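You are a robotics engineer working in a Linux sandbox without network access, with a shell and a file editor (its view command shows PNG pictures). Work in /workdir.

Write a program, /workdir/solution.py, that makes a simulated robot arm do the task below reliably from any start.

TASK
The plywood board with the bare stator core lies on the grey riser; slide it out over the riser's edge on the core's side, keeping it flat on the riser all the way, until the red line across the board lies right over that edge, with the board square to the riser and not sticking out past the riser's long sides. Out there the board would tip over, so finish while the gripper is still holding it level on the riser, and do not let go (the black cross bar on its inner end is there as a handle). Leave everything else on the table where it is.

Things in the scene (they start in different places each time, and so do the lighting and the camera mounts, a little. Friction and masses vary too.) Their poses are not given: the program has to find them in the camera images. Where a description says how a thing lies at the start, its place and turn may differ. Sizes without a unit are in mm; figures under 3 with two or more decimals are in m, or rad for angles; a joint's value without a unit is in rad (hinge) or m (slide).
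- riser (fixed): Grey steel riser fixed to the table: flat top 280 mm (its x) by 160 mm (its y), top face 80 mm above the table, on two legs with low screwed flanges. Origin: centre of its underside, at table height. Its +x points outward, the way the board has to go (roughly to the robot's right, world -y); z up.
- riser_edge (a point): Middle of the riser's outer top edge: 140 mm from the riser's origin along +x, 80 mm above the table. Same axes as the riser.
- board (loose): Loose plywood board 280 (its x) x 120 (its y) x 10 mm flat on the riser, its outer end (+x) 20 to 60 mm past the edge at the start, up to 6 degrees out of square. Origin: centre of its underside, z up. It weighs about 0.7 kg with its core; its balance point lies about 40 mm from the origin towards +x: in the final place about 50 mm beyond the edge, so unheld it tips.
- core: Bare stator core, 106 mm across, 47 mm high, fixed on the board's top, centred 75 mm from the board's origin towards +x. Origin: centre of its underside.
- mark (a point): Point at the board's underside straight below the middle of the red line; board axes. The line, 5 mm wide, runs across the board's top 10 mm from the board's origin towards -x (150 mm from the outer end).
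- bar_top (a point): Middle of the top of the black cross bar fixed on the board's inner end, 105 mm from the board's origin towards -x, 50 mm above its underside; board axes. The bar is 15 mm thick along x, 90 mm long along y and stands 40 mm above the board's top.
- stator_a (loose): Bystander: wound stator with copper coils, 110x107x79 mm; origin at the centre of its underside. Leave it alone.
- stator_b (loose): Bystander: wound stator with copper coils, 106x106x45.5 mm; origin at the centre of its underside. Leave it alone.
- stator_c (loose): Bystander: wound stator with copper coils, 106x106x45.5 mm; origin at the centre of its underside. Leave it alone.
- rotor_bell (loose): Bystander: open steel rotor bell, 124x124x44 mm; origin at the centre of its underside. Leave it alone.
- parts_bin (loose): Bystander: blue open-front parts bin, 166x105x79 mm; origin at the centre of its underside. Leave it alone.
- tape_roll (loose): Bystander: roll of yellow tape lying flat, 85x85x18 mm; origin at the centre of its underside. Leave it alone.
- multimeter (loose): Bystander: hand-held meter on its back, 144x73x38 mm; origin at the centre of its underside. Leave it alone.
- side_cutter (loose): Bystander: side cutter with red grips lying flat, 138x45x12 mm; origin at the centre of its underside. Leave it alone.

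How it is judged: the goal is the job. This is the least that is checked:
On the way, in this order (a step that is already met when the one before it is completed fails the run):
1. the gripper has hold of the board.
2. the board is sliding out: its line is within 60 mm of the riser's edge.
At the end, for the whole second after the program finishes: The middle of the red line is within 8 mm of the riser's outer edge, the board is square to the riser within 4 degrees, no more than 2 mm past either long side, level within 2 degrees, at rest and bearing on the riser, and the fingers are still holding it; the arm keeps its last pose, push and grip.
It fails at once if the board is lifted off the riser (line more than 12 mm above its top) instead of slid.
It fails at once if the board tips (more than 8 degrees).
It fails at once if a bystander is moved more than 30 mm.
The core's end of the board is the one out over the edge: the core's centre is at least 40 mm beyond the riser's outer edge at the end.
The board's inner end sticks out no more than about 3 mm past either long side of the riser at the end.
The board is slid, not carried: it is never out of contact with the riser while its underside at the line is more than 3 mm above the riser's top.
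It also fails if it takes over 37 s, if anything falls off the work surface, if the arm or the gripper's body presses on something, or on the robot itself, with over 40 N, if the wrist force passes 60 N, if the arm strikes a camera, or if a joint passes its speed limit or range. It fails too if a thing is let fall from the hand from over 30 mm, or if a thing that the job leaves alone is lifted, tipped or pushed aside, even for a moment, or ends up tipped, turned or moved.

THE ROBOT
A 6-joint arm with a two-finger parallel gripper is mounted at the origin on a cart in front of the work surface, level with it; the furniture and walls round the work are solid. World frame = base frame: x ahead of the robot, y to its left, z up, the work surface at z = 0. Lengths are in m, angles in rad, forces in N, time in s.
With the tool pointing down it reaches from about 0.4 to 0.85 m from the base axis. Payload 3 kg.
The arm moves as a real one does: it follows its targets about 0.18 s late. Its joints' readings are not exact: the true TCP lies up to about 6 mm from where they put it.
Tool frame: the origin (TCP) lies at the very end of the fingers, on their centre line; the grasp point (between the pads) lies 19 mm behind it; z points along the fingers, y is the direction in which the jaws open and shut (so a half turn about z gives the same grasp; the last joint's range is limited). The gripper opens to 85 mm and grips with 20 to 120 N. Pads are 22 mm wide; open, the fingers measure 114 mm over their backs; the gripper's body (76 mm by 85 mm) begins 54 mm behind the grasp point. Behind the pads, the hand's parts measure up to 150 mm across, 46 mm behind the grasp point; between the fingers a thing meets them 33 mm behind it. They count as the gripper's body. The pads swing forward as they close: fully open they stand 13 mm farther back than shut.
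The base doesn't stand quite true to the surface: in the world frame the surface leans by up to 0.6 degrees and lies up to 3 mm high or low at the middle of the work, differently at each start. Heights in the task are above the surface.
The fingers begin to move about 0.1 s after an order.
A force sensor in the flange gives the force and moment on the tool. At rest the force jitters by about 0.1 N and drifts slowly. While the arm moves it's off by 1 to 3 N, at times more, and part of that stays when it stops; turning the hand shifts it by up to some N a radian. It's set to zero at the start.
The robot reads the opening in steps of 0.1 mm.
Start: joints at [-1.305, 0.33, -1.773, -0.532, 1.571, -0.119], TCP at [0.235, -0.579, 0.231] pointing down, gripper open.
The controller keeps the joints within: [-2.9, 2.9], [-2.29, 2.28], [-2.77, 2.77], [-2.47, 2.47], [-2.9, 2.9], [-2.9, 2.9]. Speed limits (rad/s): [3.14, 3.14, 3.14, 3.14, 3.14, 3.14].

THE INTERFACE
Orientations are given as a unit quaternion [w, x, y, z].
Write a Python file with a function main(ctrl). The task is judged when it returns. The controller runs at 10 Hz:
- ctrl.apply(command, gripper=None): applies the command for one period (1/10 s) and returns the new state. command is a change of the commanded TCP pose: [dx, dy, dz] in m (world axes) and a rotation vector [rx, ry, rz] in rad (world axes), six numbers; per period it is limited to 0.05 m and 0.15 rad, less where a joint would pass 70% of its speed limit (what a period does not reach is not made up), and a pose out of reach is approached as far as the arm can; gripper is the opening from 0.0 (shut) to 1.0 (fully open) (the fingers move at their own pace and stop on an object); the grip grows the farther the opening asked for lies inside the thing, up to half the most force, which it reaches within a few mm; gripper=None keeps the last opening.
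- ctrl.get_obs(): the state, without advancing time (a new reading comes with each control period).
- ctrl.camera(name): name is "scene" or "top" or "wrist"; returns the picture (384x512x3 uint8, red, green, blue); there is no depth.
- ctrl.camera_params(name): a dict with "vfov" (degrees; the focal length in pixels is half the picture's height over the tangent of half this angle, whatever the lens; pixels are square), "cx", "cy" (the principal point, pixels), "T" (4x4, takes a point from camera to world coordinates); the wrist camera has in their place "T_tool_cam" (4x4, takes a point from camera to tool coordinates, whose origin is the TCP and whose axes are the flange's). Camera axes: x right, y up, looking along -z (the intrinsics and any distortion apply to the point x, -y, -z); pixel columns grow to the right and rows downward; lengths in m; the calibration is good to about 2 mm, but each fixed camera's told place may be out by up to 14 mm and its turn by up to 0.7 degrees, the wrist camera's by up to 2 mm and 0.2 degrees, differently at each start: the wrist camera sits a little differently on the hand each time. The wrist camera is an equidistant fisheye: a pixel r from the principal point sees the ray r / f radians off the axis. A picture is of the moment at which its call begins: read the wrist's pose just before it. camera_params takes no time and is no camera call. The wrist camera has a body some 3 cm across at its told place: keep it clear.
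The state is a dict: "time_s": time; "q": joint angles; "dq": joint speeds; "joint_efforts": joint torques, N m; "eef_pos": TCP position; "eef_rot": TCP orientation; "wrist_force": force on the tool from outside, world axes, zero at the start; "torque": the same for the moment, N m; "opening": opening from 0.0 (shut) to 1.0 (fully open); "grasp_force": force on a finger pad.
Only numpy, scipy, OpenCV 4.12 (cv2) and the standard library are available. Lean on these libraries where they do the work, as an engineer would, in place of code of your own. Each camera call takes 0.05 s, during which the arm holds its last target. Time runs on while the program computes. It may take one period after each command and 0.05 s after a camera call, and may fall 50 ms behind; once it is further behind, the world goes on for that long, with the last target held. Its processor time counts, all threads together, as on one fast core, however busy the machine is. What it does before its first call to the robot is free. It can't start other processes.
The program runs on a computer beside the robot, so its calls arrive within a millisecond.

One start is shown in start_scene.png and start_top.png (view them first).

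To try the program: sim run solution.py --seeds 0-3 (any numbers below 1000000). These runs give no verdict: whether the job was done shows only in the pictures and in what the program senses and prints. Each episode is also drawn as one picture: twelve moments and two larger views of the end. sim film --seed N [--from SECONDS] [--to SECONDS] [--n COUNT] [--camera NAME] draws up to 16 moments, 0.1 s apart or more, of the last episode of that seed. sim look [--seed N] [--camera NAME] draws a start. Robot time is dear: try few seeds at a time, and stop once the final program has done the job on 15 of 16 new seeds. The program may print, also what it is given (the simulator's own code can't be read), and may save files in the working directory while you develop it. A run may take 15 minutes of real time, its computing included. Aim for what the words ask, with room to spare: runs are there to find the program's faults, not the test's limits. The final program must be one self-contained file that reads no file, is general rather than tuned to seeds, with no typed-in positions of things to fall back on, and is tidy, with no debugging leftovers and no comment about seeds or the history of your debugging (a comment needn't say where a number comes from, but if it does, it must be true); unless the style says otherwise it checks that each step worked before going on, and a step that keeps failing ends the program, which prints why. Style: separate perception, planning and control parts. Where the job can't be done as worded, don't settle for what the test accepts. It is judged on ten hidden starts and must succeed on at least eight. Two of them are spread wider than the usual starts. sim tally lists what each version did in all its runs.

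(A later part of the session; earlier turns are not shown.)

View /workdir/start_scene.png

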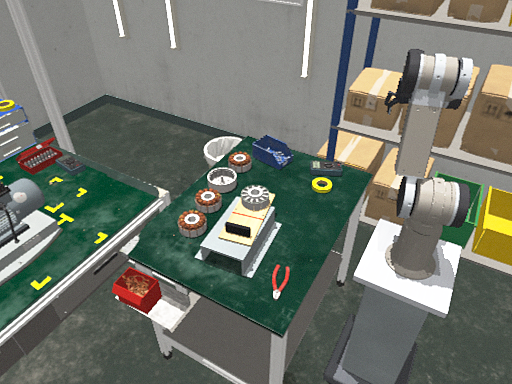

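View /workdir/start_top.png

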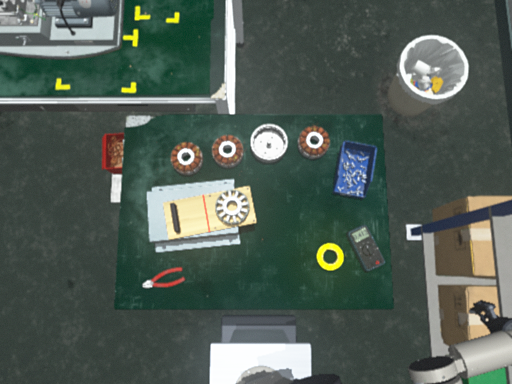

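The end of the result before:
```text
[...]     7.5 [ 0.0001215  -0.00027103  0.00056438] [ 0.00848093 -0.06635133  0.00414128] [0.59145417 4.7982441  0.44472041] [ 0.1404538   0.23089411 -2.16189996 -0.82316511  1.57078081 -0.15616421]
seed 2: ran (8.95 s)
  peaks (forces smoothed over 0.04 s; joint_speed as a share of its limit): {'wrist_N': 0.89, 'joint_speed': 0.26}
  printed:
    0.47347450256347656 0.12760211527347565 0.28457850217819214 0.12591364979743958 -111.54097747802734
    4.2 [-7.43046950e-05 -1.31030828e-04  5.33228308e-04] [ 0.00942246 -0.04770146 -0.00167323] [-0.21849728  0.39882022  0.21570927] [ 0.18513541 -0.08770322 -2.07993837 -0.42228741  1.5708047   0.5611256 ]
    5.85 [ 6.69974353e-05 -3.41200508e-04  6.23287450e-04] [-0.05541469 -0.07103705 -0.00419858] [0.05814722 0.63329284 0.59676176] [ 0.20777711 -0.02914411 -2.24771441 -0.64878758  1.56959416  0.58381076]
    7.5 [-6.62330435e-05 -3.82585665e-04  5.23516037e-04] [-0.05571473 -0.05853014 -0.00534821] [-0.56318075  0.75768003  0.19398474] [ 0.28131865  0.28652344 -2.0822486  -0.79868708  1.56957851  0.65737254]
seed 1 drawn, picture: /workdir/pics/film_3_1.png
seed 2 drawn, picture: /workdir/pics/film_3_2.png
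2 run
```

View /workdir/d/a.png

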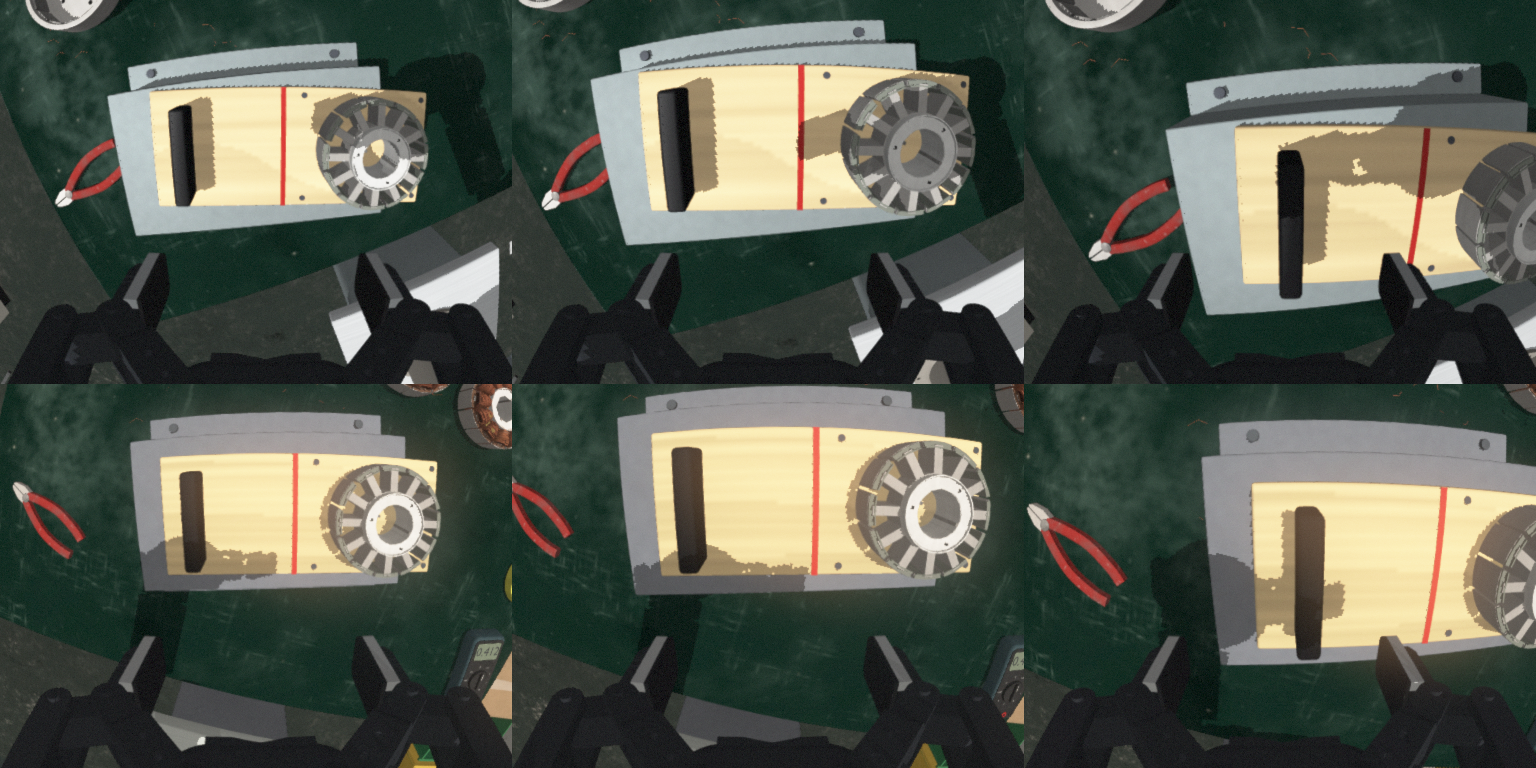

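```bash
cd /workdir; cat > solution.py <<'E'
"""Slide the plywood board out over the riser's edge and keep holding it there.

Perception  fits the known outlines of the board and the riser to camera pictures.
Planning    turns that estimate into tool poses.
Control     moves the arm, pressing the board lightly on the riser while it slides.

Frames: the riser's frame sits at the middle of its outer top edge and the board's
at its underside below the middle of the red line, so the job is done when the two
frames coincide.
"""
from dataclasses import dataclass

import cv2
import numpy as np
from scipy.ndimage import gaussian_filter1d
from scipy.optimize import least_squares
from scipy.spatial.transform import Rotation

cv2.setNumThreads(1)

# Sizes of the things, in the frames above (m).
RISER_LENGTH, RISER_HALF_WIDTH, RISER_HEIGHT = 0.280, 0.080, 0.080
BOARD_INNER, BOARD_OUTER, BOARD_HALF_WIDTH, BOARD_TOP = -0.130, 0.150, 0.060, 0.010
LINE_HALF_WIDTH = 0.0025
BAR_X, BAR_THICKNESS, BAR_HALF_LENGTH, BAR_TOP = -0.095, 0.015, 0.045, 0.050
CORE_X, CORE_RADIUS, CORE_TOP = 0.085, 0.053, 0.057
JAW_TRAVEL = 0.085
PERIOD = 0.1


class StepFailed(Exception):
    """A step did not work; the message says why."""


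def pose(xyz=(0, 0, 0), yaw=0.0, tilt=(0, 0)):
    """4x4 pose: turned by yaw about z, then tilted about the parent's x and y."""
    T = np.eye(4)
    T[:3, :3] = (Rotation.from_rotvec([*tilt, 0]) * Rotation.from_rotvec([0, 0, yaw])).as_matrix()
    T[:3, 3] = xyz
    return T


def transform(T, points):
    return np.asarray(points) @ T[:3, :3].T + T[:3, 3]


def yaw_of(T):
    return np.arctan2(T[1, 0], T[0, 0])


def tool_pose(obs):
    T = np.eye(4)
    T[:3, :3] = Rotation.from_quat(np.roll(obs["eef_rot"], -1)).as_matrix()
    T[:3, 3] = obs["eef_pos"]
    return T


# ----------------------------------------------------------------------------
# Perception
# ----------------------------------------------------------------------------

@dataclass
class Scene:
    """Riser in the world (x, y, z, yaw, tilt x, tilt y), board on the riser (x, y, yaw)."""
    params: np.ndarray

    @classmethod
    def of(cls, riser, board):
        on_riser = np.linalg.inv(riser) @ board
        tilt = (-riser[1, 2], riser[0, 2])
        return cls(np.r_[riser[:3, 3], yaw_of(riser), tilt, on_riser[:2, 3], yaw_of(on_riser)])

    @property
    def offset(self):
        return self.params[6:]

    @property
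    def riser(self):
        return pose(self.params[:3], self.params[3], self.params[4:6])

    @property
    def board(self):
        return self.riser @ pose((*self.offset[:2], 0), self.offset[2])


@dataclass
class Edge:
    """Points along a straight edge; the colour cue falls in the direction of `sign` along `axis`."""
    name: str
    body: str
    cue: str
    points: np.ndarray
    axis: int
    sign: int

    @classmethod
    def along(cls, name, body, cue, axis, sign, at, spans, z, step=0.004):
        run = np.concatenate([np.arange(a, b, step) for a, b in spans])
        points = np.full((len(run), 3), float(z))
        points[:, axis], points[:, 1 - axis] = at, run
        return cls(name, body, cue, points, axis, sign)

    @property
    def normal(self):
        return self.sign * np.eye(3)[self.axis]


def board_edges(eye=None):
    """Outline and red line. Seen from `eye` (board frame), a visible side ends at the underside."""
    across = [(-BOARD_HALF_WIDTH + 0.004, BOARD_HALF_WIDTH - 0.003)]
    lengthwise = [(BOARD_INNER + 0.004, -0.006), (0.008, BOARD_OUTER - 0.003)]
    edges = []
    for name, axis, sign, at, spans in (("inner end", 0, -1, BOARD_INNER, across),
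                                        ("outer end", 0, 1, BOARD_OUTER, across),
                                        ("side", 1, -1, -BOARD_HALF_WIDTH, lengthwise),
                                        ("side", 1, 1, BOARD_HALF_WIDTH, lengthwise)):
        side_visible = eye is not None and sign * (eye[axis] - at) > 0
        edges.append(Edge.along(name, "board", "wood", axis, sign, at, spans,
                                0.0 if side_visible else BOARD_TOP))
    return edges + [Edge.along("line", "board", "red", 0, sign, sign * LINE_HALF_WIDTH, across, BOARD_TOP)
                    for sign in (-1, 1)]


def riser_edges():
    """Edges of the top that stand out against the table for a camera over the riser's +y half.

    The +y side is left out, as it lies in front of a flange of the same grey.
    """
    across = [(-RISER_HALF_WIDTH + 0.003, RISER_HALF_WIDTH - 0.002)]
    lengthwise = [(-RISER_LENGTH + 0.003, -0.002)]
    return [Edge.along("riser inner edge", "riser", "light", 0, -1, -RISER_LENGTH, across, 0),
            Edge.along("riser outer edge", "riser", "light", 0, 1, 0, across, 0, step=0.0015),
            Edge.along("riser side", "riser", "light", 1, -1, -RISER_HALF_WIDTH, lengthwise, 0)]


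def box(xs, ys, zs):
    """Points all over a box; straight edges look curved through the fisheye, so corners won't do."""
    grid = np.meshgrid(np.linspace(*xs, 7), np.linspace(*ys, 7), zs)
    return np.stack(grid, -1).reshape(-1, 3)


BOARD_SOLID = box((BOARD_INNER, BOARD_OUTER), (-BOARD_HALF_WIDTH, BOARD_HALF_WIDTH), (0, BOARD_TOP))
BAR_SOLID = box((BAR_X - BAR_THICKNESS / 2, BAR_X + BAR_THICKNESS / 2),
                (-BAR_HALF_LENGTH, BAR_HALF_LENGTH), (BOARD_TOP, BAR_TOP))
CORE_SOLID = np.array([(CORE_X + CORE_RADIUS * np.cos(a), CORE_RADIUS * np.sin(a), z)
                       for a in np.linspace(0, 2 * np.pi, 24) for z in (BOARD_TOP, CORE_TOP)])


def hand_solids(opening):
    """Rough convex pieces of the gripper in the tool frame."""
    gap, tip = opening * JAW_TRAVEL / 2, -0.013 * opening ** 2
    solids = [box((-0.038, 0.038), (-0.043, 0.043), (-0.10, -0.073))]
    for s in (-1, 1):
        solids.append(box((-0.012, 0.012), (s * gap, s * (gap + 0.015)), (tip - 0.04, tip)))
        solids.append(np.vstack([box((-0.02, 0.02), (s * gap, s * (gap + 0.03)), [tip - 0.035]),
                                 box((-0.02, 0.02), (0, s * 0.075), (-0.09, -0.065))]))
    return solids


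class View:
    """One picture with its camera model and its colour cues."""

    def __init__(self, image, params, obs):
        self.shape = image.shape[:2]
        self.focal = self.shape[0] / 2 / np.tan(np.radians(params["vfov"]) / 2)
        self.centre = np.array([params["cx"], params["cy"]])
        self.on_wrist = "T_tool_cam" in params
        self.tool = tool_pose(obs)
        self.camera = self.tool @ params["T_tool_cam"] if self.on_wrist else np.asarray(params["T"])
        self.hand = [transform(self.tool, s) for s in hand_solids(obs["opening"])] if self.on_wrist else []
        r, g, b = cv2.split(image.astype(np.float32))
        self.cues = {"wood": r - b, "red": r - g, "light": r}

    @classmethod
    def take(cls, ctrl, name):
        obs = ctrl.get_obs()
        return cls(ctrl.camera(name), ctrl.camera_params(name), obs)

    def project(self, points):
        local = (points - self.camera[:3, 3]) @ self.camera[:3, :3] * (1, -1, -1)
        xy, depth = local[..., :2], local[..., 2:]
        if not self.on_wrist:
            return self.centre + self.focal * xy / depth
        radius = np.maximum(np.linalg.norm(xy, axis=-1, keepdims=True), 1e-9)
        return self.centre + self.focal * xy / radius * np.arctan2(radius, depth)

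    def clear_of(self, solids, margin=4):
        """Mask of the pixels that the hand and the given convex solids leave free."""
        covered = np.zeros(self.shape, np.uint8)
        for solid in self.hand + solids:
            cv2.fillConvexPoly(covered, cv2.convexHull(self.project(solid).round().astype(np.int32)), 1)
        covered[[0, -1]] = covered[:, [0, -1]] = 1
        return 1.0 - cv2.dilate(covered, np.ones((2 * margin + 1,) * 2, np.uint8)).astype(np.float32)

    def clear_masks(self, board):
        """Per body, the pixels in which its edges are not hidden."""
        plate, bar, core = (transform(board, s) for s in (BOARD_SOLID, BAR_SOLID, CORE_SOLID))
        return {"board": self.clear_of([bar, core]), "riser": self.clear_of([plate, bar, core])}


def sample(image, pixels):
    return cv2.remap(image, pixels.astype(np.float32), None, cv2.INTER_LINEAR)


def search(view, edges, frame, reach, turn, cell, clear):
    """Best match of `edges` within `reach` (m) and `turn` (rad) of `frame`, in that frame's plane."""
    points = np.vstack([e.points for e in edges])
    n = int(reach / cell)
    low = np.floor(points[:, :2].min(0) / cell).astype(int) - n - 2
    high = np.ceil(points[:, :2].max(0) / cell).astype(int) + n + 3
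    plane = np.stack(np.meshgrid(np.arange(low[0], high[0]) * cell, np.arange(low[1], high[1]) * cell,
                                 points[0, 2], indexing="ij"), -1)[:, :, 0]
    pivot = pose((*(points[:, :2].min(0) + points[:, :2].max(0)) / 2, 0))
    best_score, best = -np.inf, None
    for yaw in np.linspace(-turn, turn, 2 * int(turn / (8 * cell)) + 1):
        turned = frame @ pivot @ pose(yaw=yaw) @ np.linalg.inv(pivot)
        pixels = view.project(transform(turned, plane))
        free = sample(clear, pixels)
        flat = {cue: cv2.GaussianBlur(sample(view.cues[cue], pixels), (0, 0), 0.7)
                for cue in {e.cue for e in edges}}
        score = np.zeros((2 * n + 1, 2 * n + 1), np.float32)
        for edge in edges:
            fall = np.tanh(-edge.sign * np.gradient(flat[edge.cue], axis=edge.axis) / 15) * free
            for i, j in np.unique((edge.points[:, :2] / cell).round().astype(int) - low, axis=0):
                score += fall[i - n:i + n + 1, j - n:j + n + 1]
        if score.max() > best_score:
            i, j = np.unravel_index(score.argmax(), score.shape)
            best_score, best = score.max(), turned @ pose(((i - n) * cell, (j - n) * cell, 0))
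    return best


def trace(view, edge, body, clear, window):
    """Look for an edge up to `window` pixels to each side of where the pose `body` puts it.

    Returns the edge's points that were found, their pixels, the edge's normals in the
    picture, and the number of points that were in sight.
    """
    pixels = view.project(transform(body, edge.points))
    in_sight = sample(clear, pixels[None])[0] > 0.99
    points, pixels = edge.points[in_sight], pixels[in_sight]
    if not len(points):
        return points, pixels, pixels, 0
    tangent = view.project(transform(body, points + 1e-3 * np.cross((0, 0, 1), edge.normal))) - pixels
    tangent /= np.linalg.norm(tangent, axis=1, keepdims=True)
    normal = tangent[:, ::-1] * (-1, 1)
    outward = view.project(transform(body, points + 1e-3 * edge.normal)) - pixels
    normal *= np.sign((normal * outward).sum(1, keepdims=True))

    spacing = 0.25
    steps = np.arange(-window - 2, window + 2 + spacing, spacing)
    rays = pixels[:, None] + steps[None, :, None] * normal[:, None]
    profile = np.mean([sample(view.cues[edge.cue], rays + k * tangent[:, None]) for k in (-1, 0, 1)], 0)
    fall = -gaussian_filter1d(profile, 0.8 / spacing, order=1, mode="nearest") / spacing
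    shift = steps[(fall * np.exp(-0.5 * (steps / (2 * window)) ** 2)).argmax(1)]
    found = (fall.max(1) > 4) & (np.abs(shift) <= window)
    return points[found], (pixels + shift[:, None] * normal)[found], normal[found], len(points)


def fit(view, guess, spread, with_riser=True):
    """Refine a scene on a picture, trusting `guess` to within `spread`.

    Returns the scene and, per edge name, (points that agree with it, points in sight).
    """
    def misses(scene, traces):
        bodies = {"board": scene.board, "riser": scene.riser}
        return [((view.project(transform(bodies[edge.body], points)) - pixels) * normals).sum(1)
                for edge, points, pixels, normals, _ in traces]

    def residuals(x, traces, scale):
        miss = np.concatenate(misses(Scene(guess.params + x * spread), traces))
        return np.r_[np.sign(miss) * scale * np.sqrt(np.log1p((miss / scale) ** 2)), x]

    scene, x = guess, np.zeros(len(spread))
    for window in (9, 5, 3):
        edges = board_edges(transform(np.linalg.inv(scene.board), view.camera[:3, 3]))
        edges += riser_edges() if with_riser else []
        clear = view.clear_masks(scene.board)
        traces = [(e, *trace(view, e, getattr(scene, e.body), clear[e.body], window)) for e in edges]
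        x = least_squares(residuals, x, args=(traces, window / 4), method="lm", max_nfev=200, ftol=1e-4).x
        scene = Scene(guess.params + x * spread)

    support = {}
    for (edge, *_, in_sight), miss in zip(traces, misses(scene, traces)):
        support[edge.name] = support.get(edge.name, 0) + np.array([(np.abs(miss) < 1.5).sum(), in_sight])
    return scene, support


def confirmed(support, *names):
    return all(support[name][0] >= max(4, 0.5 * support[name][1]) for name in names)


def find_board(view, near=None):
    """Pose of the board, looked for all over the table or else around the pose `near`."""
    if near is None:
        middle = pose((0.6, 0, RISER_HEIGHT), -np.pi / 2)
        rough = search(view, board_edges(), middle, 0.36, np.radians(60), 0.004, view.clear_of([]))
    else:
        rough = search(view, board_edges(), near, 0.06, np.radians(8), 0.003, view.clear_of([]))
    spread = np.array([0.01, 0.01, 0.006, 0.05, 0.005, 0.005, 1e-6, 1e-6, 1e-6])
    scene, support = fit(view, Scene.of(rough, rough), spread, with_riser=False)
    if not confirmed(support, "inner end", "side", "line"):
        raise StepFailed(f"the board was not found: {support}")
    return scene.board


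def find_scene(view, board):
    """Board and riser together, from a picture that shows the whole of both."""
    board = find_board(view, board)
    usual = board @ pose((BOARD_OUTER - 0.04, 0, 0))
    riser = search(view, riser_edges(), usual, 0.046, np.radians(11), 0.002, view.clear_masks(board)["riser"])
    spread = np.array([0.01, 0.01, 0.006, 0.05, 0.007, 0.007, 0.01, 0.01, 0.05])
    scene, support = fit(view, Scene.of(riser, board), spread)
    if not confirmed(support, "side", "line", "riser inner edge", "riser side"):
        raise StepFailed(f"the riser was not found: {support}")
    return scene


def track_scene(view, expected):
    """Update a known scene from a close view. Also tells if the riser's outer edge was seen."""
    spread = np.array([0.002, 0.001, 0.001, 0.002, 0.002, 0.002, 0.005, 0.005, 0.03])
    scene, support = fit(view, expected, spread)
    if not confirmed(support, "side", "line"):
        raise StepFailed(f"the board is not where it should be: {support}")
    return scene, confirmed(support, "riser outer edge")
E
cat > off.py <<'E'
import pickle,glob,time,numpy as np,cv2
from solution import *
import solution as S
np.set_printoptions(precision=2,suppress=True,linewidth=200)
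def show(sc): return np.r_[sc.params[:3]*1e3,np.degrees(sc.params[3:6]),sc.params[6:8]*1e3,np.degrees(sc.params[8])]
def draw(img,v,sc,k=2):
    im=cv2.resize(img,None,fx=k,fy=k,interpolation=cv2.INTER_CUBIC)
    cl=v.clear_masks(sc.board)
    m=cv2.resize(v.clear_of([],0),None,fx=k,fy=k)>0.5
    cs,_=cv2.findContours(m.astype('u1'),cv2.RETR_LIST,cv2.CHAIN_APPROX_NONE); cv2.drawContours(im,cs,-1,(0,90,255),1)
    for e in board_edges(transform(np.linalg.inv(sc.board),v.camera[:3,3]))+riser_edges():
        p=v.project(transform(getattr(sc,e.body),e.points)); ok=sample(cl[e.body],p[None])[0]>.99
        for q in p[ok]: cv2.circle(im,tuple(((q+.5)*k-.5).round().astype(int)),1,(255,0,255) if e.body=='riser' else (0,0,255),-1)
    return im
if __name__=='__main__':
  _fit=S.fit
  def f2(*a,**k):
    r=_fit(*a,**k); print('    ',show(r[0]),{k:tuple(map(int,v)) for k,v in r[1].items()}); return r
  S.fit=f2
  rows=[]
  for f in sorted(glob.glob('d/probe*.pkl')):
    D=pickle.load(open(f,'rb')); V=[View(*d[1:]) for d in D]; row=[]
    t=time.time(); b=find_board(V[0]); print('top',time.time()-t)
    for i in (2,3):
        t=time.time(); sc=find_scene(V[i],b); print(time.time()-t); 
    row.append(draw(D[3][1],V[3],sc))
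    t=time.time(); sc,_=track_scene(V[4],sc); print(time.time()-t); row.append(draw(D[4][1],V[4],sc))
    rows.append(np.hstack(row))
  cv2.imwrite('d/a.png',np.vstack(rows)[...,::-1])
E
python3 off.py
```

View /workdir/d/a.png

```text
     [ 475.75  135.92   97.38 -111.93   -0.01   -0.02    0.     -0.      0.  ] {'inner end': (6, 6), 'outer end': (15, 15), 'side': (67, 67), 'line': (58, 58)}
top 0.3604099750518799
     [ 467.62  136.13   83.23 -110.86    0.21   -0.23    0.     -0.      0.  ] {'inner end': (29, 29), 'outer end': (5, 5), 'side': (99, 99), 'line': (58, 58)}
     [ 433.43   35.8    82.24 -105.83    0.34   -0.46 -105.82    5.49   -5.05] {'inner end': (29, 29), 'outer end': (5, 5), 'side': (99, 99), 'line': (58, 58), 'riser inner edge': (38, 39), 'riser outer edge': (11, 11), 'riser side': (61, 61)}
0.15254473686218262
     [ 467.55  136.31   83.21 -110.86    0.24   -0.25    0.     -0.      0.  ] {'inner end': (29, 29), 'outer end': (3, 3), 'side': (101, 101), 'line': (58, 58)}
     [ 433.35   36.06   82.26 -105.83    0.38   -0.46 -105.77    5.58   -5.04] {'inner end': (29, 29), 'outer end': (3, 3), 'side': (100, 100), 'line': (58, 58), 'riser inner edge': (38, 39), 'riser outer edge': (11, 11), 'riser side': (51, 51)}
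0.16800665855407715
     [ 433.11   35.94   82.49 -105.81    0.42   -0.45 -105.96    5.03   -4.98] {'inner end': (23, 23), 'outer end': (0, 0), 'side': (55, 55), 'line': (40, 40), 'riser inner edge': (19, 20), 'riser outer edge': (12, 12), 'riser side': (0, 0)}
0.03480863571166992
     [540.72  56.97  89.82 -73.14   0.01  -0.01   0.    -0.     0.  ] {'inner end': (29, 29), 'outer end': (8, 8), 'side': (65, 65), 'line': (58, 58)}
top 0.3751497268676758
     [554.62  44.53  84.41 -72.34  -0.06  -0.05   0.     0.     0.  ] {'inner end': (29, 29), 'outer end': (3, 3), 'side': (102, 102), 'line': (58, 58)}
     [ 592.69  -66.58   84.49  -71.26   -0.13    0.04 -117.43   -0.36   -1.08] {'inner end': (29, 29), 'outer end': (3, 3), 'side': (101, 101), 'line': (58, 58), 'riser inner edge': (39, 39), 'riser outer edge': (10, 10), 'riser side': (63, 63)}
0.16104817390441895
     [554.39  44.55  84.14 -72.34  -0.07  -0.08   0.     0.     0.  ] {'inner end': (29, 29), 'outer end': (2, 2), 'side': (94, 94), 'line': (58, 58)}
     [ 593.05  -66.22   84.29  -71.3    -0.07   -0.02 -117.32   -1.12   -1.04] {'inner end': (29, 29), 'outer end': (2, 2), 'side': (94, 94), 'line': (58, 58), 'riser inner edge': (39, 39), 'riser outer edge': (10, 10), 'riser side': (63, 63)}
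0.15908455848693848
     [ 593.72  -65.93   84.85  -71.34   -0.01   -0.03 -117.53   -1.78   -0.97] {'inner end': (28, 28), 'outer end': (0, 0), 'side': (63, 63), 'line': (54, 54), 'riser inner edge': (34, 34), 'riser outer edge': (0, 0), 'riser side': (4, 4)}
0.03928041458129883
```

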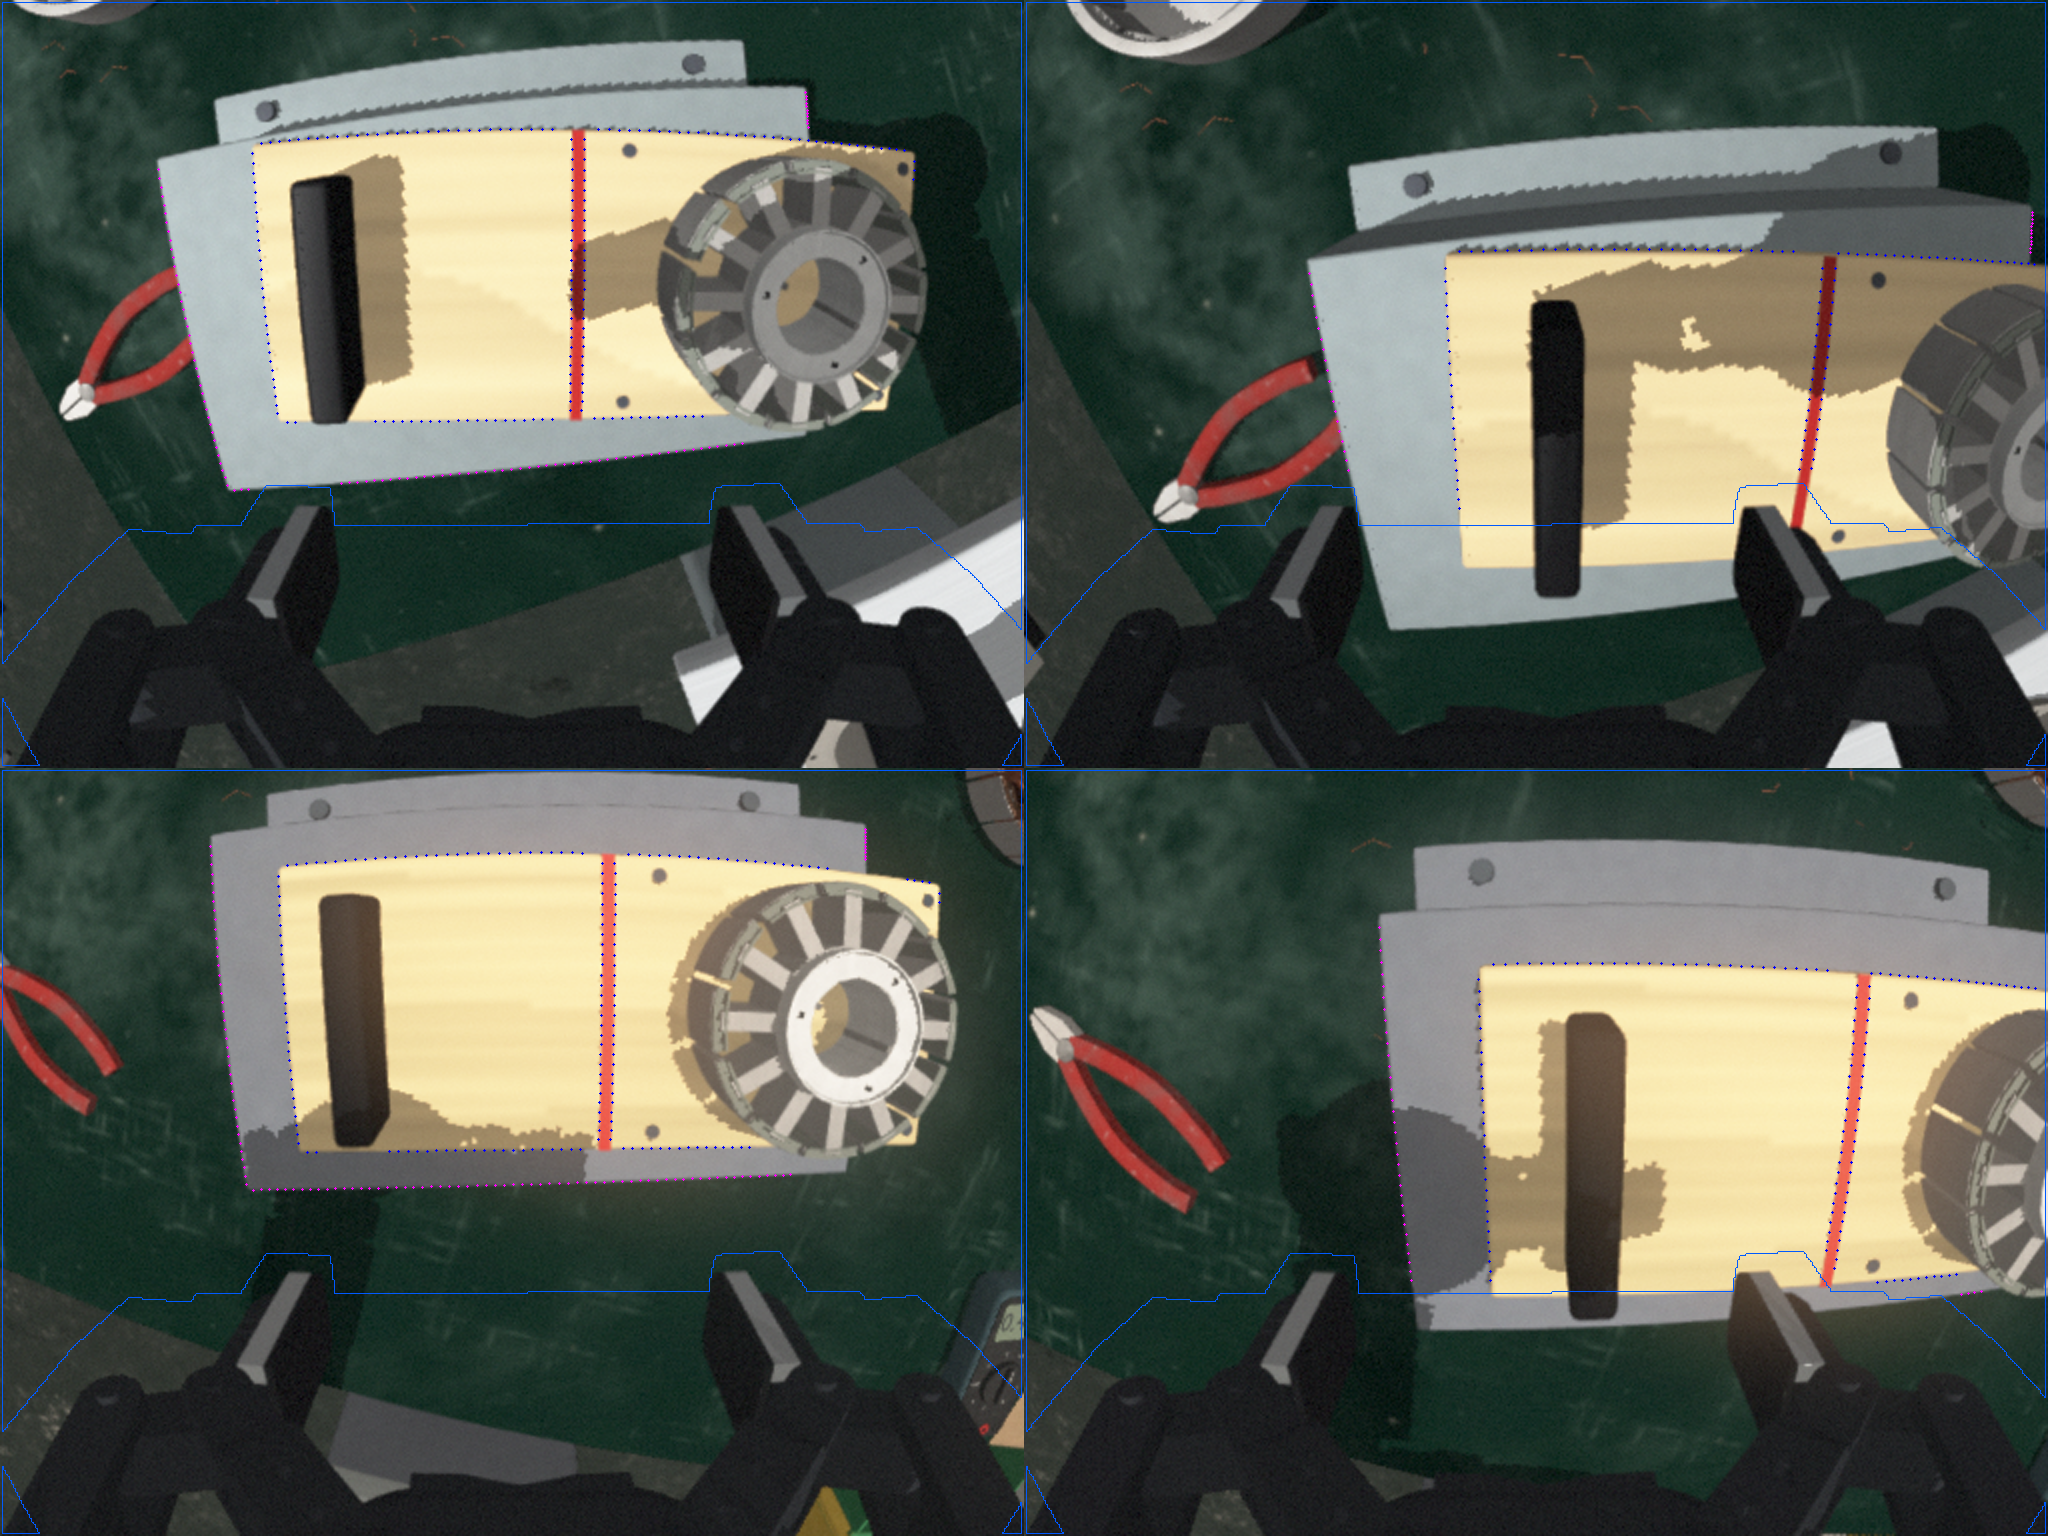

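```bash
cd /workdir; python3 - <<'E'
s=open('solution.py').read()
s=s.replace("(-0.10, -0.073))]","(-0.11, -0.095))]")
s=s.replace('''    if not confirmed(support, "inner end", "side", "line"):''','''    if not confirmed(support, "side", "line"):''')
s+='''

# ----------------------------------------------------------------------------
# Planning
# ----------------------------------------------------------------------------

# Tool pointing down, jaws closing along the board, wrist camera on the board's +y side.
TOOL_DOWN = np.array([[0, 1, 0, 0], [1, 0, 0, 0], [0, 0, -1, 0], [0, 0, 0, 1.0]])
GRIP_HEIGHT = BOARD_TOP + 0.010
APPROACH_OPENING = 0.7


def survey_pose(board, shift=0.0):
    """Board and riser fit in the picture, and the riser's top hides its -y flange."""
    level = pose((*board[:2, 3], RISER_HEIGHT), yaw_of(board))
    return level @ pose((-0.025, -0.025 + shift, 0.170)) @ TOOL_DOWN


def hover_pose(board):
    return board @ pose((BAR_X, 0, BAR_TOP + 0.025)) @ TOOL_DOWN


def grip_pose(board):
    return board @ pose((BAR_X, 0, GRIP_HEIGHT)) @ TOOL_DOWN


def carry_pose(scene, tool, along):
    """Tool pose that leaves the held board square and centred, its line `along` from the edge."""
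    return scene.riser @ pose((along, 0, 0)) @ np.linalg.inv(scene.board) @ tool


def path(start, goal, speed, turn_rate, round_base=False):
    """One pose per period, with a smooth start and stop; straight, or on an arc round the base."""
    a, b = start[:3, 3], goal[:3, 3]
    turn = Rotation.from_matrix(goal[:3, :3] @ start[:3, :3].T).as_rotvec()
    duration = max(np.linalg.norm(b - a) / speed, np.linalg.norm(turn) / turn_rate, 0.5)
    if round_base:
        a, b = (np.array([np.hypot(*p[:2]), np.arctan2(p[1], p[0]), p[2]]) for p in (a, b))
    for t in np.linspace(0, 1, int(np.ceil(duration / PERIOD)) + 1)[1:]:
        s = t * t * (3 - 2 * t)
        p = a + s * (b - a)
        T = pose((p[0] * np.cos(p[1]), p[0] * np.sin(p[1]), p[2]) if round_base else p)
        T[:3, :3] = Rotation.from_rotvec(s * turn).as_matrix() @ start[:3, :3]
        yield T


# ----------------------------------------------------------------------------
# Control
# ----------------------------------------------------------------------------

PRESS_FORCE = 11.0      # N on the bar; about 4 N balances the overhang
PRESS_GAIN = 2e-5       # m per period for each N of error
PRESS_STEP = 3e-4       # m per period at most
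PRESS_RANGE = 0.007     # m
CONTACT_FORCE = 12.0    # N; more than this on the way down is a collision
JAM_FORCE = 40.0        # N


class Arm:
    """Follows tool poses and, once told to press, trims their height to keep a steady push."""

    def __init__(self, ctrl):
        self.ctrl = ctrl
        self.obs = ctrl.get_obs()
        self.target = tool_pose(self.obs)
        self.sent = self.target
        self.force_zero = np.zeros(3)
        self.pressing = False
        self.sink = 0.0

    @property
    def force(self):
        return self.obs["wrist_force"] - self.force_zero

    @property
    def holding(self):
        gap = self.obs["opening"] * JAW_TRAVEL
        return abs(gap - BAR_THICKNESS) < 0.005 and self.obs["grasp_force"] > 15

    def step(self, gripper=None):
        if self.pressing:
            self.sink += np.clip(PRESS_GAIN * (PRESS_FORCE - self.force[2]), -PRESS_STEP, PRESS_STEP)
            self.sink = np.clip(self.sink, -PRESS_RANGE, PRESS_RANGE)
        wanted = pose((0, 0, -self.sink)) @ self.target
        turn = Rotation.from_matrix(wanted[:3, :3] @ self.sent[:3, :3].T).as_rotvec()
        self.obs = self.ctrl.apply(np.r_[wanted[:3, 3] - self.sent[:3, 3], turn], gripper)
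        self.sent = wanted

    def wait(self, seconds, gripper=None):
        for _ in range(round(seconds / PERIOD)):
            self.step(gripper)

    def move(self, goal, speed, turn_rate, force_limit, round_base=False):
        """Go to `goal` and come to rest there."""
        poses = list(path(self.target, goal, speed, turn_rate, round_base))
        for self.target in poses + [goal] * 5:
            self.step()
            if np.linalg.norm(self.force) > force_limit:
                self.target = pose((0, 0, self.sink)) @ tool_pose(self.obs)
                raise StepFailed(f"the hand met a force of {self.force.round(1)} N")
            if self.pressing and not self.holding:
                raise StepFailed("the fingers lost the bar")
        miss = np.linalg.norm(self.obs["eef_pos"] - self.sent[:3, 3])
        if miss > 0.008:
            raise StepFailed(f"the arm stopped {miss * 1000:.0f} mm from its target")

    def travel(self, goal, round_base=False):
        self.move(goal, 0.25 if round_base else 0.12, 0.7, JAM_FORCE, round_base)

    def zero_force(self):
        self.force_zero = np.array(self.obs["wrist_force"])

    def press(self):
        """Start pushing down and wait until the riser pushes back."""
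        self.pressing = True
        for _ in range(35):
            self.step()
            if abs(self.force[2] - PRESS_FORCE) < 2.5:
                return
        raise StepFailed(f"the board does not bear on the riser: force {self.force.round(1)} N")


# ----------------------------------------------------------------------------
# The job
# ----------------------------------------------------------------------------

GOAL_TOLERANCE = np.array([0.0015, 0.003, np.radians(0.8)])


def attempt(action, tries=3):
    """Call action(n) for n = 0, 1, ... until it works; pass on the last failure."""
    for n in range(tries):
        try:
            return action(n)
        except StepFailed as failure:
            if n == tries - 1:
                raise
            print(f"Trying again: {failure}")


def survey(ctrl, arm):
    """Find the board from above the table, then board and riser with the wrist camera."""
    rough = attempt(lambda n: find_board(View.take(ctrl, "top")))
    rough = pose((*rough[:2, 3], RISER_HEIGHT), yaw_of(rough))
    arm.travel(survey_pose(rough), round_base=True)
    board = attempt(lambda n: find_board(View.take(ctrl, "wrist"), rough))

    def look(n):
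        arm.travel(survey_pose(board, shift=(0, 0.025, -0.02)[n]))
        return find_scene(View.take(ctrl, "wrist"), board)
    return attempt(look)


def grip_bar(ctrl, arm, scene):
    arm.step(APPROACH_OPENING)
    arm.travel(hover_pose(scene.board))
    scene, _ = track_scene(View.take(ctrl, "wrist"), scene)
    arm.zero_force()
    arm.move(grip_pose(scene.board), 0.05, 0.3, CONTACT_FORCE)
    arm.zero_force()
    arm.wait(1.2, gripper=0.0)
    if not arm.holding:
        gap = arm.obs["opening"] * JAW_TRAVEL
        arm.wait(0.8, APPROACH_OPENING)
        raise StepFailed(f"the fingers closed to {gap * 1000:.1f} mm without holding the bar")
    return scene


def slide(ctrl, arm, scene, along, speed):
    """Slide the held board square and centred to `along`; return the scene seen there."""
    arm.move(carry_pose(scene, arm.target, along), speed, 0.1, JAM_FORCE)
    expected = Scene(np.r_[scene.params[:6], along, 0, 0])
    return attempt(lambda n: track_scene(View.take(ctrl, "wrist"), expected))


def slide_out(ctrl, arm, scene):
    arm.press()
    scene, _ = attempt(lambda n: track_scene(View.take(ctrl, "wrist"), scene))
    # Square up first, while the board's balance point is still over the riser.
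    scene, _ = slide(ctrl, arm, scene, scene.offset[0] + 0.015, 0.02)
    scene, edge_seen = slide(ctrl, arm, scene, -0.008, 0.035)
    for _ in range(4):
        scene, edge_seen = slide(ctrl, arm, scene, 0.0, 0.012)
        if (np.abs(scene.offset) < GOAL_TOLERANCE).all():
            return scene, edge_seen
    raise StepFailed(f"the board stays off its place by (m, m, rad) {scene.offset.round(4)}")


def main(ctrl):
    arm = Arm(ctrl)
    try:
        found = survey(ctrl, arm)
        scene = attempt(lambda n: grip_bar(ctrl, arm, found), tries=2)
        scene, edge_seen = slide_out(ctrl, arm, scene)
        arm.press()
        arm.pressing = False
        arm.wait(0.5)
        if not arm.holding:
            raise StepFailed("the fingers lost the bar")
    except StepFailed as failure:
        print(f"Stopped: {failure}")
        return
    along, across, yaw = scene.offset
    print(f"Done: line {along * 1000:+.1f} mm from the edge ({'seen' if edge_seen else 'from the survey'}), "
          f"{across * 1000:+.1f} mm off centre, {np.degrees(yaw):+.1f} deg out of square, "
          f"pressing with {arm.force[2]:.1f} N")
'''
open('solution.py','w').write(s)
E
cat > harness.txt <<'E'

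import pickle, time as _t
_main=main; _fit=fit; _L={'obs':[],'fits':[],'pics':[]}
def fit(v,*a,**k):
    r=_fit(v,*a,**k); _L['fits'].append((len(_L['pics'])-1,r[0].params,r[1])); return r
class _P:
    def __init__(s,c): s.c=c
    def get_obs(s): return s.c.get_obs()
    def camera_params(s,n): return s.c.camera_params(n)
    def camera(s,n):
        o=s.c.get_obs(); i=s.c.camera(n); _L['pics'].append((n,i,s.c.camera_params(n),o)); return i
    def apply(s,c,g=None):
        o=s.c.apply(c,g); _L['obs'].append((np.array(c),o)); return o
def main(ctrl):
    p=_P(ctrl)
    try: _main(p)
    finally:
        for _ in range(10): p.apply(np.zeros(6))
        for n in ('scene','top','wrist'): p.camera(n)
        pickle.dump(_L,open(f"d/run_{_t.time():.0f}_{_L['pics'][0][2]['vfov']:.3f}.pkl",'wb'))
E
cat > ana.py <<'E'
import sys,pickle,glob,numpy as np,cv2
from off import *
from scipy.spatial.transform import Rotation
n=int(sys.argv[1]); verbose=len(sys.argv)>2
rows=[]
for f in sorted(glob.glob('d/run_*.pkl'))[-n:]:
    L=pickle.load(open(f,'rb')); print(f)
    for i,p,s in L['fits']: print(f"  {L['pics'][i][3]['time_s']:5.1f}",show(Scene(p)),' '.join(f"{v[0]}/{v[1]}" for v in s.values()))
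    z=0;F0=None
    O=[o for c,o in L['obs']]; g=[i for i,o in enumerate(O) if o['grasp_force']>5]
    if g:
        k=max(i for i in range(g[0]) if O[i]['opening']>.69); F0=O[k]['wrist_force'];M0=O[k]['torque']
        R=tool_pose(O[-1])[:3,:3][:,[1,0,2]]*[1,1,-1]
        F=np.array([o['wrist_force']-F0 for o in O[k:]])@R
        print('  F min',F.min(0),'max',F.max(0),'Fz in slide min',F[-60:,2].min(),'end',F[-1],'grip',O[-1]['grasp_force'],O[-1]['opening']*85,'t',O[-1]['time_s'])
        if verbose:
            for (c,o),ff in zip(L['obs'][k:],F): print(f"{o['time_s']:.1f}",c[:3]@R*1e3,o['eef_pos']*1e3,ff,(o['torque']-M0)@R,round(o['grasp_force']),round(o['opening']*85,1))
    i,p,s=L['fits'][-1]; P=L['pics'][i]
    a=draw(P[1],View(*P[1:]),Scene(p),1)
    S_=L['pics'][-3]; v=View(*S_[1:]); u=v.project(Scene(p).riser[:3,3]).astype(int)
    b=cv2.resize(S_[1][u[1]-48:u[1]+48,u[0]-64:u[0]+64],(512,384),interpolation=cv2.INTER_CUBIC)
    rows.append(np.hstack([a,b]))
if len(rows)%2 and len(rows)>1: rows.append(rows[0]*0)
if len(rows)>1: rows=[np.hstack(rows[i:i+2]) for i in range(0,len(rows),2)]
cv2.imwrite('d/a.png',np.vstack(rows)[...,::-1])
E
cat solution.py harness.txt > dev.py; sim run dev.py --seeds 2; python3 ana.py 1 v
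```

View /workdir/d/a.png

```text
seed 2: ran (17.08 s, 0.63 s of it while the program computed)
  peaks (forces smoothed over 0.04 s; joint_speed as a share of its limit): {'wrist_N': 42.82, 'joint_speed': 0.22}
  printed:
    Stopped: the hand met a force of [ 0.2 15.8 44.2] N
seed 2 drawn, picture: /workdir/pics/film_4_2.png
1 run
d/run_1799213488_49.328.pkl
    0.0 [ 475.75  135.92   97.38 -111.93   -0.01   -0.02    0.     -0.      0.  ] 6/6 15/15 67/67 58/58
    4.1 [ 467.57  136.2    83.16 -110.86    0.27   -0.22   -0.      0.     -0.  ] 29/29 4/4 100/100 58/58
    5.3 [ 467.64  136.18   83.21 -110.86    0.36   -0.33    0.     -0.      0.  ] 29/29 4/4 100/100 58/58
    5.3 [ 433.41   35.85   82.2  -105.84    0.42   -0.42 -105.87    5.55   -5.02] 29/29 4/4 100/100 58/58 38/39 11/11 62/62
    7.1 [ 433.2    35.76   82.66 -105.83    0.42   -0.45 -106.13    4.96   -5.04] 27/27 0/0 58/58 48/48 21/22 0/0 0/0
   12.3 [ 433.04   35.68   82.66 -105.82    0.42   -0.46 -105.28    4.56   -4.95] 15/15 0/0 41/41 38/38 18/18 0/0 0/0
   13.9 [ 432.66   35.3    83.37 -105.82    0.43   -0.48  -91.22    0.37   -0.26] 15/15 0/0 41/41 37/37 22/24 0/0 0/0
  F min [-16.08  -6.42  -7.12] max [ 4.32  5.07 43.5 ] Fz in slide min -7.121177170027832 end [-15.42  -0.17  39.11] grip 65.30288457870483 13.97622950819672 t 15.6333
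8.8 [0. 0. 0.] [500.64 224.9  105.19] [0. 0. 0.] [0. 0. 0.] 0 59.5
8.9 [0. 0. 0.] [500.63 224.9  105.16] [-0.34  0.18 -0.28] [ 0. -0. -0.] 0 46.4
9.0 [0. 0. 0.] [500.63 224.89 105.16] [-0.22 -0.34 -0.51] [-0.  0. -0.] 0 31.4
9.1 [0. 0. 0.] [500.62 224.95 105.16] [-1.07  2.04  0.55] [0.3  0.66 0.01] 3 16.4
9.2 [0. 0. 0.] [500.77 225.15 105.38] [ 0.15 -0.48  1.15] [-0.08  0.09  0.04] 60 14.0
9.3 [0. 0. 0.] [500.77 225.15 105.38] [ 0.13 -0.64  0.78] [-0.07  0.09  0.03] 60 14.0
9.4 [0. 0. 0.] [500.77 225.15 105.38] [-0.38 -0.55  1.04] [-0.08  0.09  0.04] 60 14.0
9.5 [0. 0. 0.] [500.79 225.15 105.4 ] [ 0.09 -0.38  1.24] [-0.08  0.09  0.03] 60 14.0
9.6 [0. 0. 0.] [500.78 225.14 105.39] [ 0.05 -0.5   1.03] [-0.08  0.09  0.04] 60 14.0
9.7 [0. 0. 0.] [500.78 225.15 105.39] [ 0.26 -0.69  0.86] [-0.08  0.09  0.03] 60 14.0
9.8 [0. 0. 0.] [500.78 225.15 105.39] [ 0.15 -0.41  1.1 ] [-0.08  0.09  0.03] 60 14.0
9.9 [0. 0. 0.] [500.78 225.15 105.39] [ 0.12 -0.45  0.9 ] [-0.08  0.09  0.03] 60 14.0
10.0 [ 0.   -0.   -0.19] [500.77 225.15 105.39] [ 0.05 -0.58  1.33] [-0.08  0.09  0.03] 60 14.0
10.1 [ 0.   -0.   -0.18] [500.77 225.15 105.38] [ 0.11 -0.5   1.03] [-0.08  0.09  0.03] 60 14.0
10.2 [ 0.   -0.   -0.19] [500.79 225.15 105.37] [ 1.89 -3.02  7.09] [-0.5  -0.19  0.03] 60 14.0
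10.3 [ 0.   -0.   -0.07] [500.82 225.16 105.33] [ 4.07 -6.42 20.43] [-1.17 -0.67  0.03] 62 14.0
10.4 [-0.   0.   0.2] [500.82 225.16 105.32] [ 4.01 -5.93 21.96] [-1.12 -0.67  0.02] 63 14.0
10.5 [-0.    0.    0.23] [500.83 225.15 105.33] [ 4.18 -6.08 21.73] [-1.13 -0.67  0.03] 63 14.0
10.6 [-0.    0.    0.22] [500.81 225.16 105.32] [ 4.19 -6.34 21.4 ] [-1.12 -0.67  0.02] 63 14.0
10.7 [-0.    0.    0.22] [500.83 225.16 105.33] [ 3.91 -6.14 21.76] [-1.12 -0.67  0.02] 63 14.0
10.8 [-0.    0.    0.22] [500.82 225.16 105.33] [ 4.08 -6.12 21.75] [-1.12 -0.67  0.02] 63 14.0
10.9 [-0.    0.    0.22] [500.83 225.16 105.33] [ 4.08 -6.15 21.68] [-1.12 -0.67  0.02] 63 14.0
11.0 [-0.    0.    0.22] [500.82 225.16 105.33] [ 4.21 -5.76 21.65] [-1.12 -0.66  0.02] 63 14.0
11.1 [-0.    0.    0.22] [500.82 225.16 105.32] [ 4.17 -5.82 21.64] [-1.13 -0.66  0.02] 63 14.0
11.2 [-0.    0.    0.22] [500.81 225.16 105.32] [ 3.99 -6.25 21.62] [-1.12 -0.67  0.01] 63 14.0
11.3 [-0.    0.    0.22] [500.82 225.16 105.34] [ 3.8  -6.12 21.56] [-1.13 -0.67  0.02] 63 14.0
11.4 [-0.    0.    0.22] [500.82 225.16 105.32] [ 3.73 -6.13 21.78] [-1.12 -0.66  0.02] 63 14.0
11.5 [-0.    0.    0.22] [500.82 225.17 105.33] [ 4.12 -5.99 21.62] [-1.12 -0.67  0.02] 63 14.0
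11.6 [-0.    0.    0.22] [500.82 225.15 105.33] [ 4.12 -6.16 21.65] [-1.12 -0.67  0.02] 63 14.0
11.7 [-0.    0.    0.22] [500.82 225.16 105.33] [ 4.32 -5.93 21.68] [-1.13 -0.67  0.02] 63 14.0
11.8 [-0.    0.    0.22] [500.8  225.16 105.31] [ 1.9  -2.14 26.99] [-0.47 -0.23  0.02] 63 14.0
11.9 [-0.   0.   0.3] [500.8  225.15 105.3 ] [ 1.27 -1.66 27.39] [-0.38 -0.18  0.02] 63 14.0
12.0 [-0.   0.   0.3] [500.59 225.12 105.34] [-5.19  5.07 16.19] [0.88 1.1  0.08] 62 14.0
12.1 [-0.    0.    0.12] [500.39 225.08 105.33] [-5.13  4.36 13.71] [0.84 1.08 0.12] 62 14.0
12.2 [-0.    0.    0.07] [500.25 225.05 105.35] [-4.69  4.46 12.96] [0.83 1.07 0.16] 61 14.0
12.3 [-0.    0.    0.05] [500.16 225.02 105.34] [-4.7   4.1  11.88] [0.83 1.05 0.17] 61 14.0
12.5 [ 0.41 -0.36  0.04] [500.08 225.   105.36] [-4.17  3.68 10.11] [0.76 1.   0.19] 61 14.0
12.6 [ 1.11 -0.98  0.01] [499.98 224.97 105.37] [-2.53  2.35  3.52] [0.58 0.73 0.19] 60 14.0
12.7 [ 1.63 -1.44 -0.12] [499.05 224.68 105.39] [-1.44  1.25 -0.79] [0.5  0.53 0.11] 59 14.0
12.8 [ 1.99 -1.75 -0.2 ] [496.81 224.04 105.53] [-2.21  0.51 -4.65] [0.28 0.59 0.06] 59 14.0
12.9 [ 2.16 -1.91 -0.27] [494.17 223.26 105.61] [-2.12  0.04 -4.9 ] [0.27 0.66 0.05] 59 14.0
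13.0 [ 2.16 -1.91 -0.27] [491.37 222.44 105.58] [-0.21  0.96 -4.9 ] [0.36 0.55 0.05] 59 14.0
13.1 [ 1.99 -1.75 -0.28] [489.35 221.35 106.03] [-1.4  -0.36 -6.47] [ 0.06  0.75 -0.06] 59 14.0
13.2 [ 1.64 -1.44 -0.28] [487.85 219.3  106.34] [-0.73 -0.18 -7.12] [ 0.08  0.78 -0.05] 59 14.0
13.3 [ 1.11 -0.98 -0.29] [486.49 217.39 106.45] [-1.83 -0.36 -6.76] [ 0.07  0.79 -0.04] 59 14.0
13.4 [ 0.41 -0.36 -0.3 ] [485.38 215.98 106.44] [-0.77 -0.37 -6.57] [ 0.06  0.74 -0.04] 59 14.0
13.5 [ 0.  -0.  -0.3] [484.7  215.15 106.34] [-1.01 -0.62 -5.79] [ 0.05  0.7  -0.05] 59 14.0
13.6 [ 0.  -0.  -0.3] [484.42 214.74 106.19] [-1.02 -0.75 -5.67] [ 0.02  0.64 -0.06] 59 14.0
13.7 [ 0.  -0.  -0.3] [484.39 214.6  106.22] [-1.47 -0.79 -5.51] [-0.06  0.64 -0.1 ] 59 14.0
13.8 [ 0.  -0.  -0.3] [484.44 214.55 106.32] [-1.04 -0.68 -6.08] [-0.12  0.61 -0.11] 59 14.0
13.9 [ 0.  -0.  -0.3] [484.55 214.52 106.47] [-0.67 -0.81 -6.36] [-0.16  0.55 -0.12] 59 14.0
14.0 [ 0.43 -0.01 -0.3 ] [484.75 214.54 106.72] [-0.48 -0.68 -6.9 ] [-0.21  0.63 -0.12] 59 14.0
14.1 [ 1.22 -0.02 -0.29] [484.8  214.35 106.8 ] [-1.56 -0.41 -6.02] [-0.19  0.72 -0.1 ] 59 14.0
14.2 [ 1.94 -0.02 -0.29] [484.65 213.62 106.59] [-1.81 -0.48 -5.41] [-0.16  0.67 -0.06] 59 14.0
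14.3 [ 2.59 -0.03 -0.29] [484.14 212.2  105.72] [-2.98 -0.22 -3.55] [-0.13  0.41 -0.03] 59 14.0
14.4 [ 3.17 -0.04 -0.26] [483.82 210.37 105.16] [-4.9  -1.12  7.2 ] [-0.34  0.71 -0.1 ] 61 14.0
14.5 [ 3.67 -0.04 -0.05] [483.96 208.33 105.1 ] [-9.81 -2.7  22.73] [-0.72  1.41 -0.22] 63 14.0
14.6 [ 4.1  -0.04  0.27] [484.14 205.93 105.01] [-16.08  -3.53  43.5 ] [-1.12  2.26 -0.34] 66 14.0
14.7 [0. 0. 0.] [483.56 202.92 104.98] [-14.94  -0.92  40.33] [-0.69  2.15 -0.2 ] 65 14.0
14.8 [0. 0. 0.] [483.07 201.08 104.98] [-14.71  -0.62  39.55] [-0.59  2.14 -0.13] 65 14.0
14.9 [0. 0. 0.] [482.83 200.27 104.97] [-14.93  -0.18  39.02] [-0.56  2.14 -0.11] 65 14.0
15.0 [0. 0. 0.] [482.73 199.96 104.97] [-14.72  -0.05  39.42] [-0.54  2.15 -0.1 ] 65 14.0
15.1 [0. 0. 0.] [482.7  199.83 104.96] [-14.85  -0.15  39.44] [-0.53  2.15 -0.1 ] 65 14.0
15.2 [0. 0. 0.] [482.69 199.79 104.97] [-14.88  -0.09  39.27] [-0.53  2.15 -0.1 ] 65 14.0
15.3 [0. 0. 0.] [482.67 199.77 104.96] [-15.16  -0.28  39.26] [-0.52  2.17 -0.11] 65 14.0
15.4 [0. 0. 0.] [482.68 199.77 104.96] [-15.1   -0.02  39.17] [-0.5   2.18 -0.11] 65 14.0
15.5 [0. 0. 0.] [482.68 199.77 104.97] [-15.13  -0.08  39.16] [-0.5   2.19 -0.11] 65 14.0
15.6 [0. 0. 0.] [482.69 199.77 104.98] [-15.42  -0.17  39.11] [-0.5   2.19 -0.11] 65 14.0
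```

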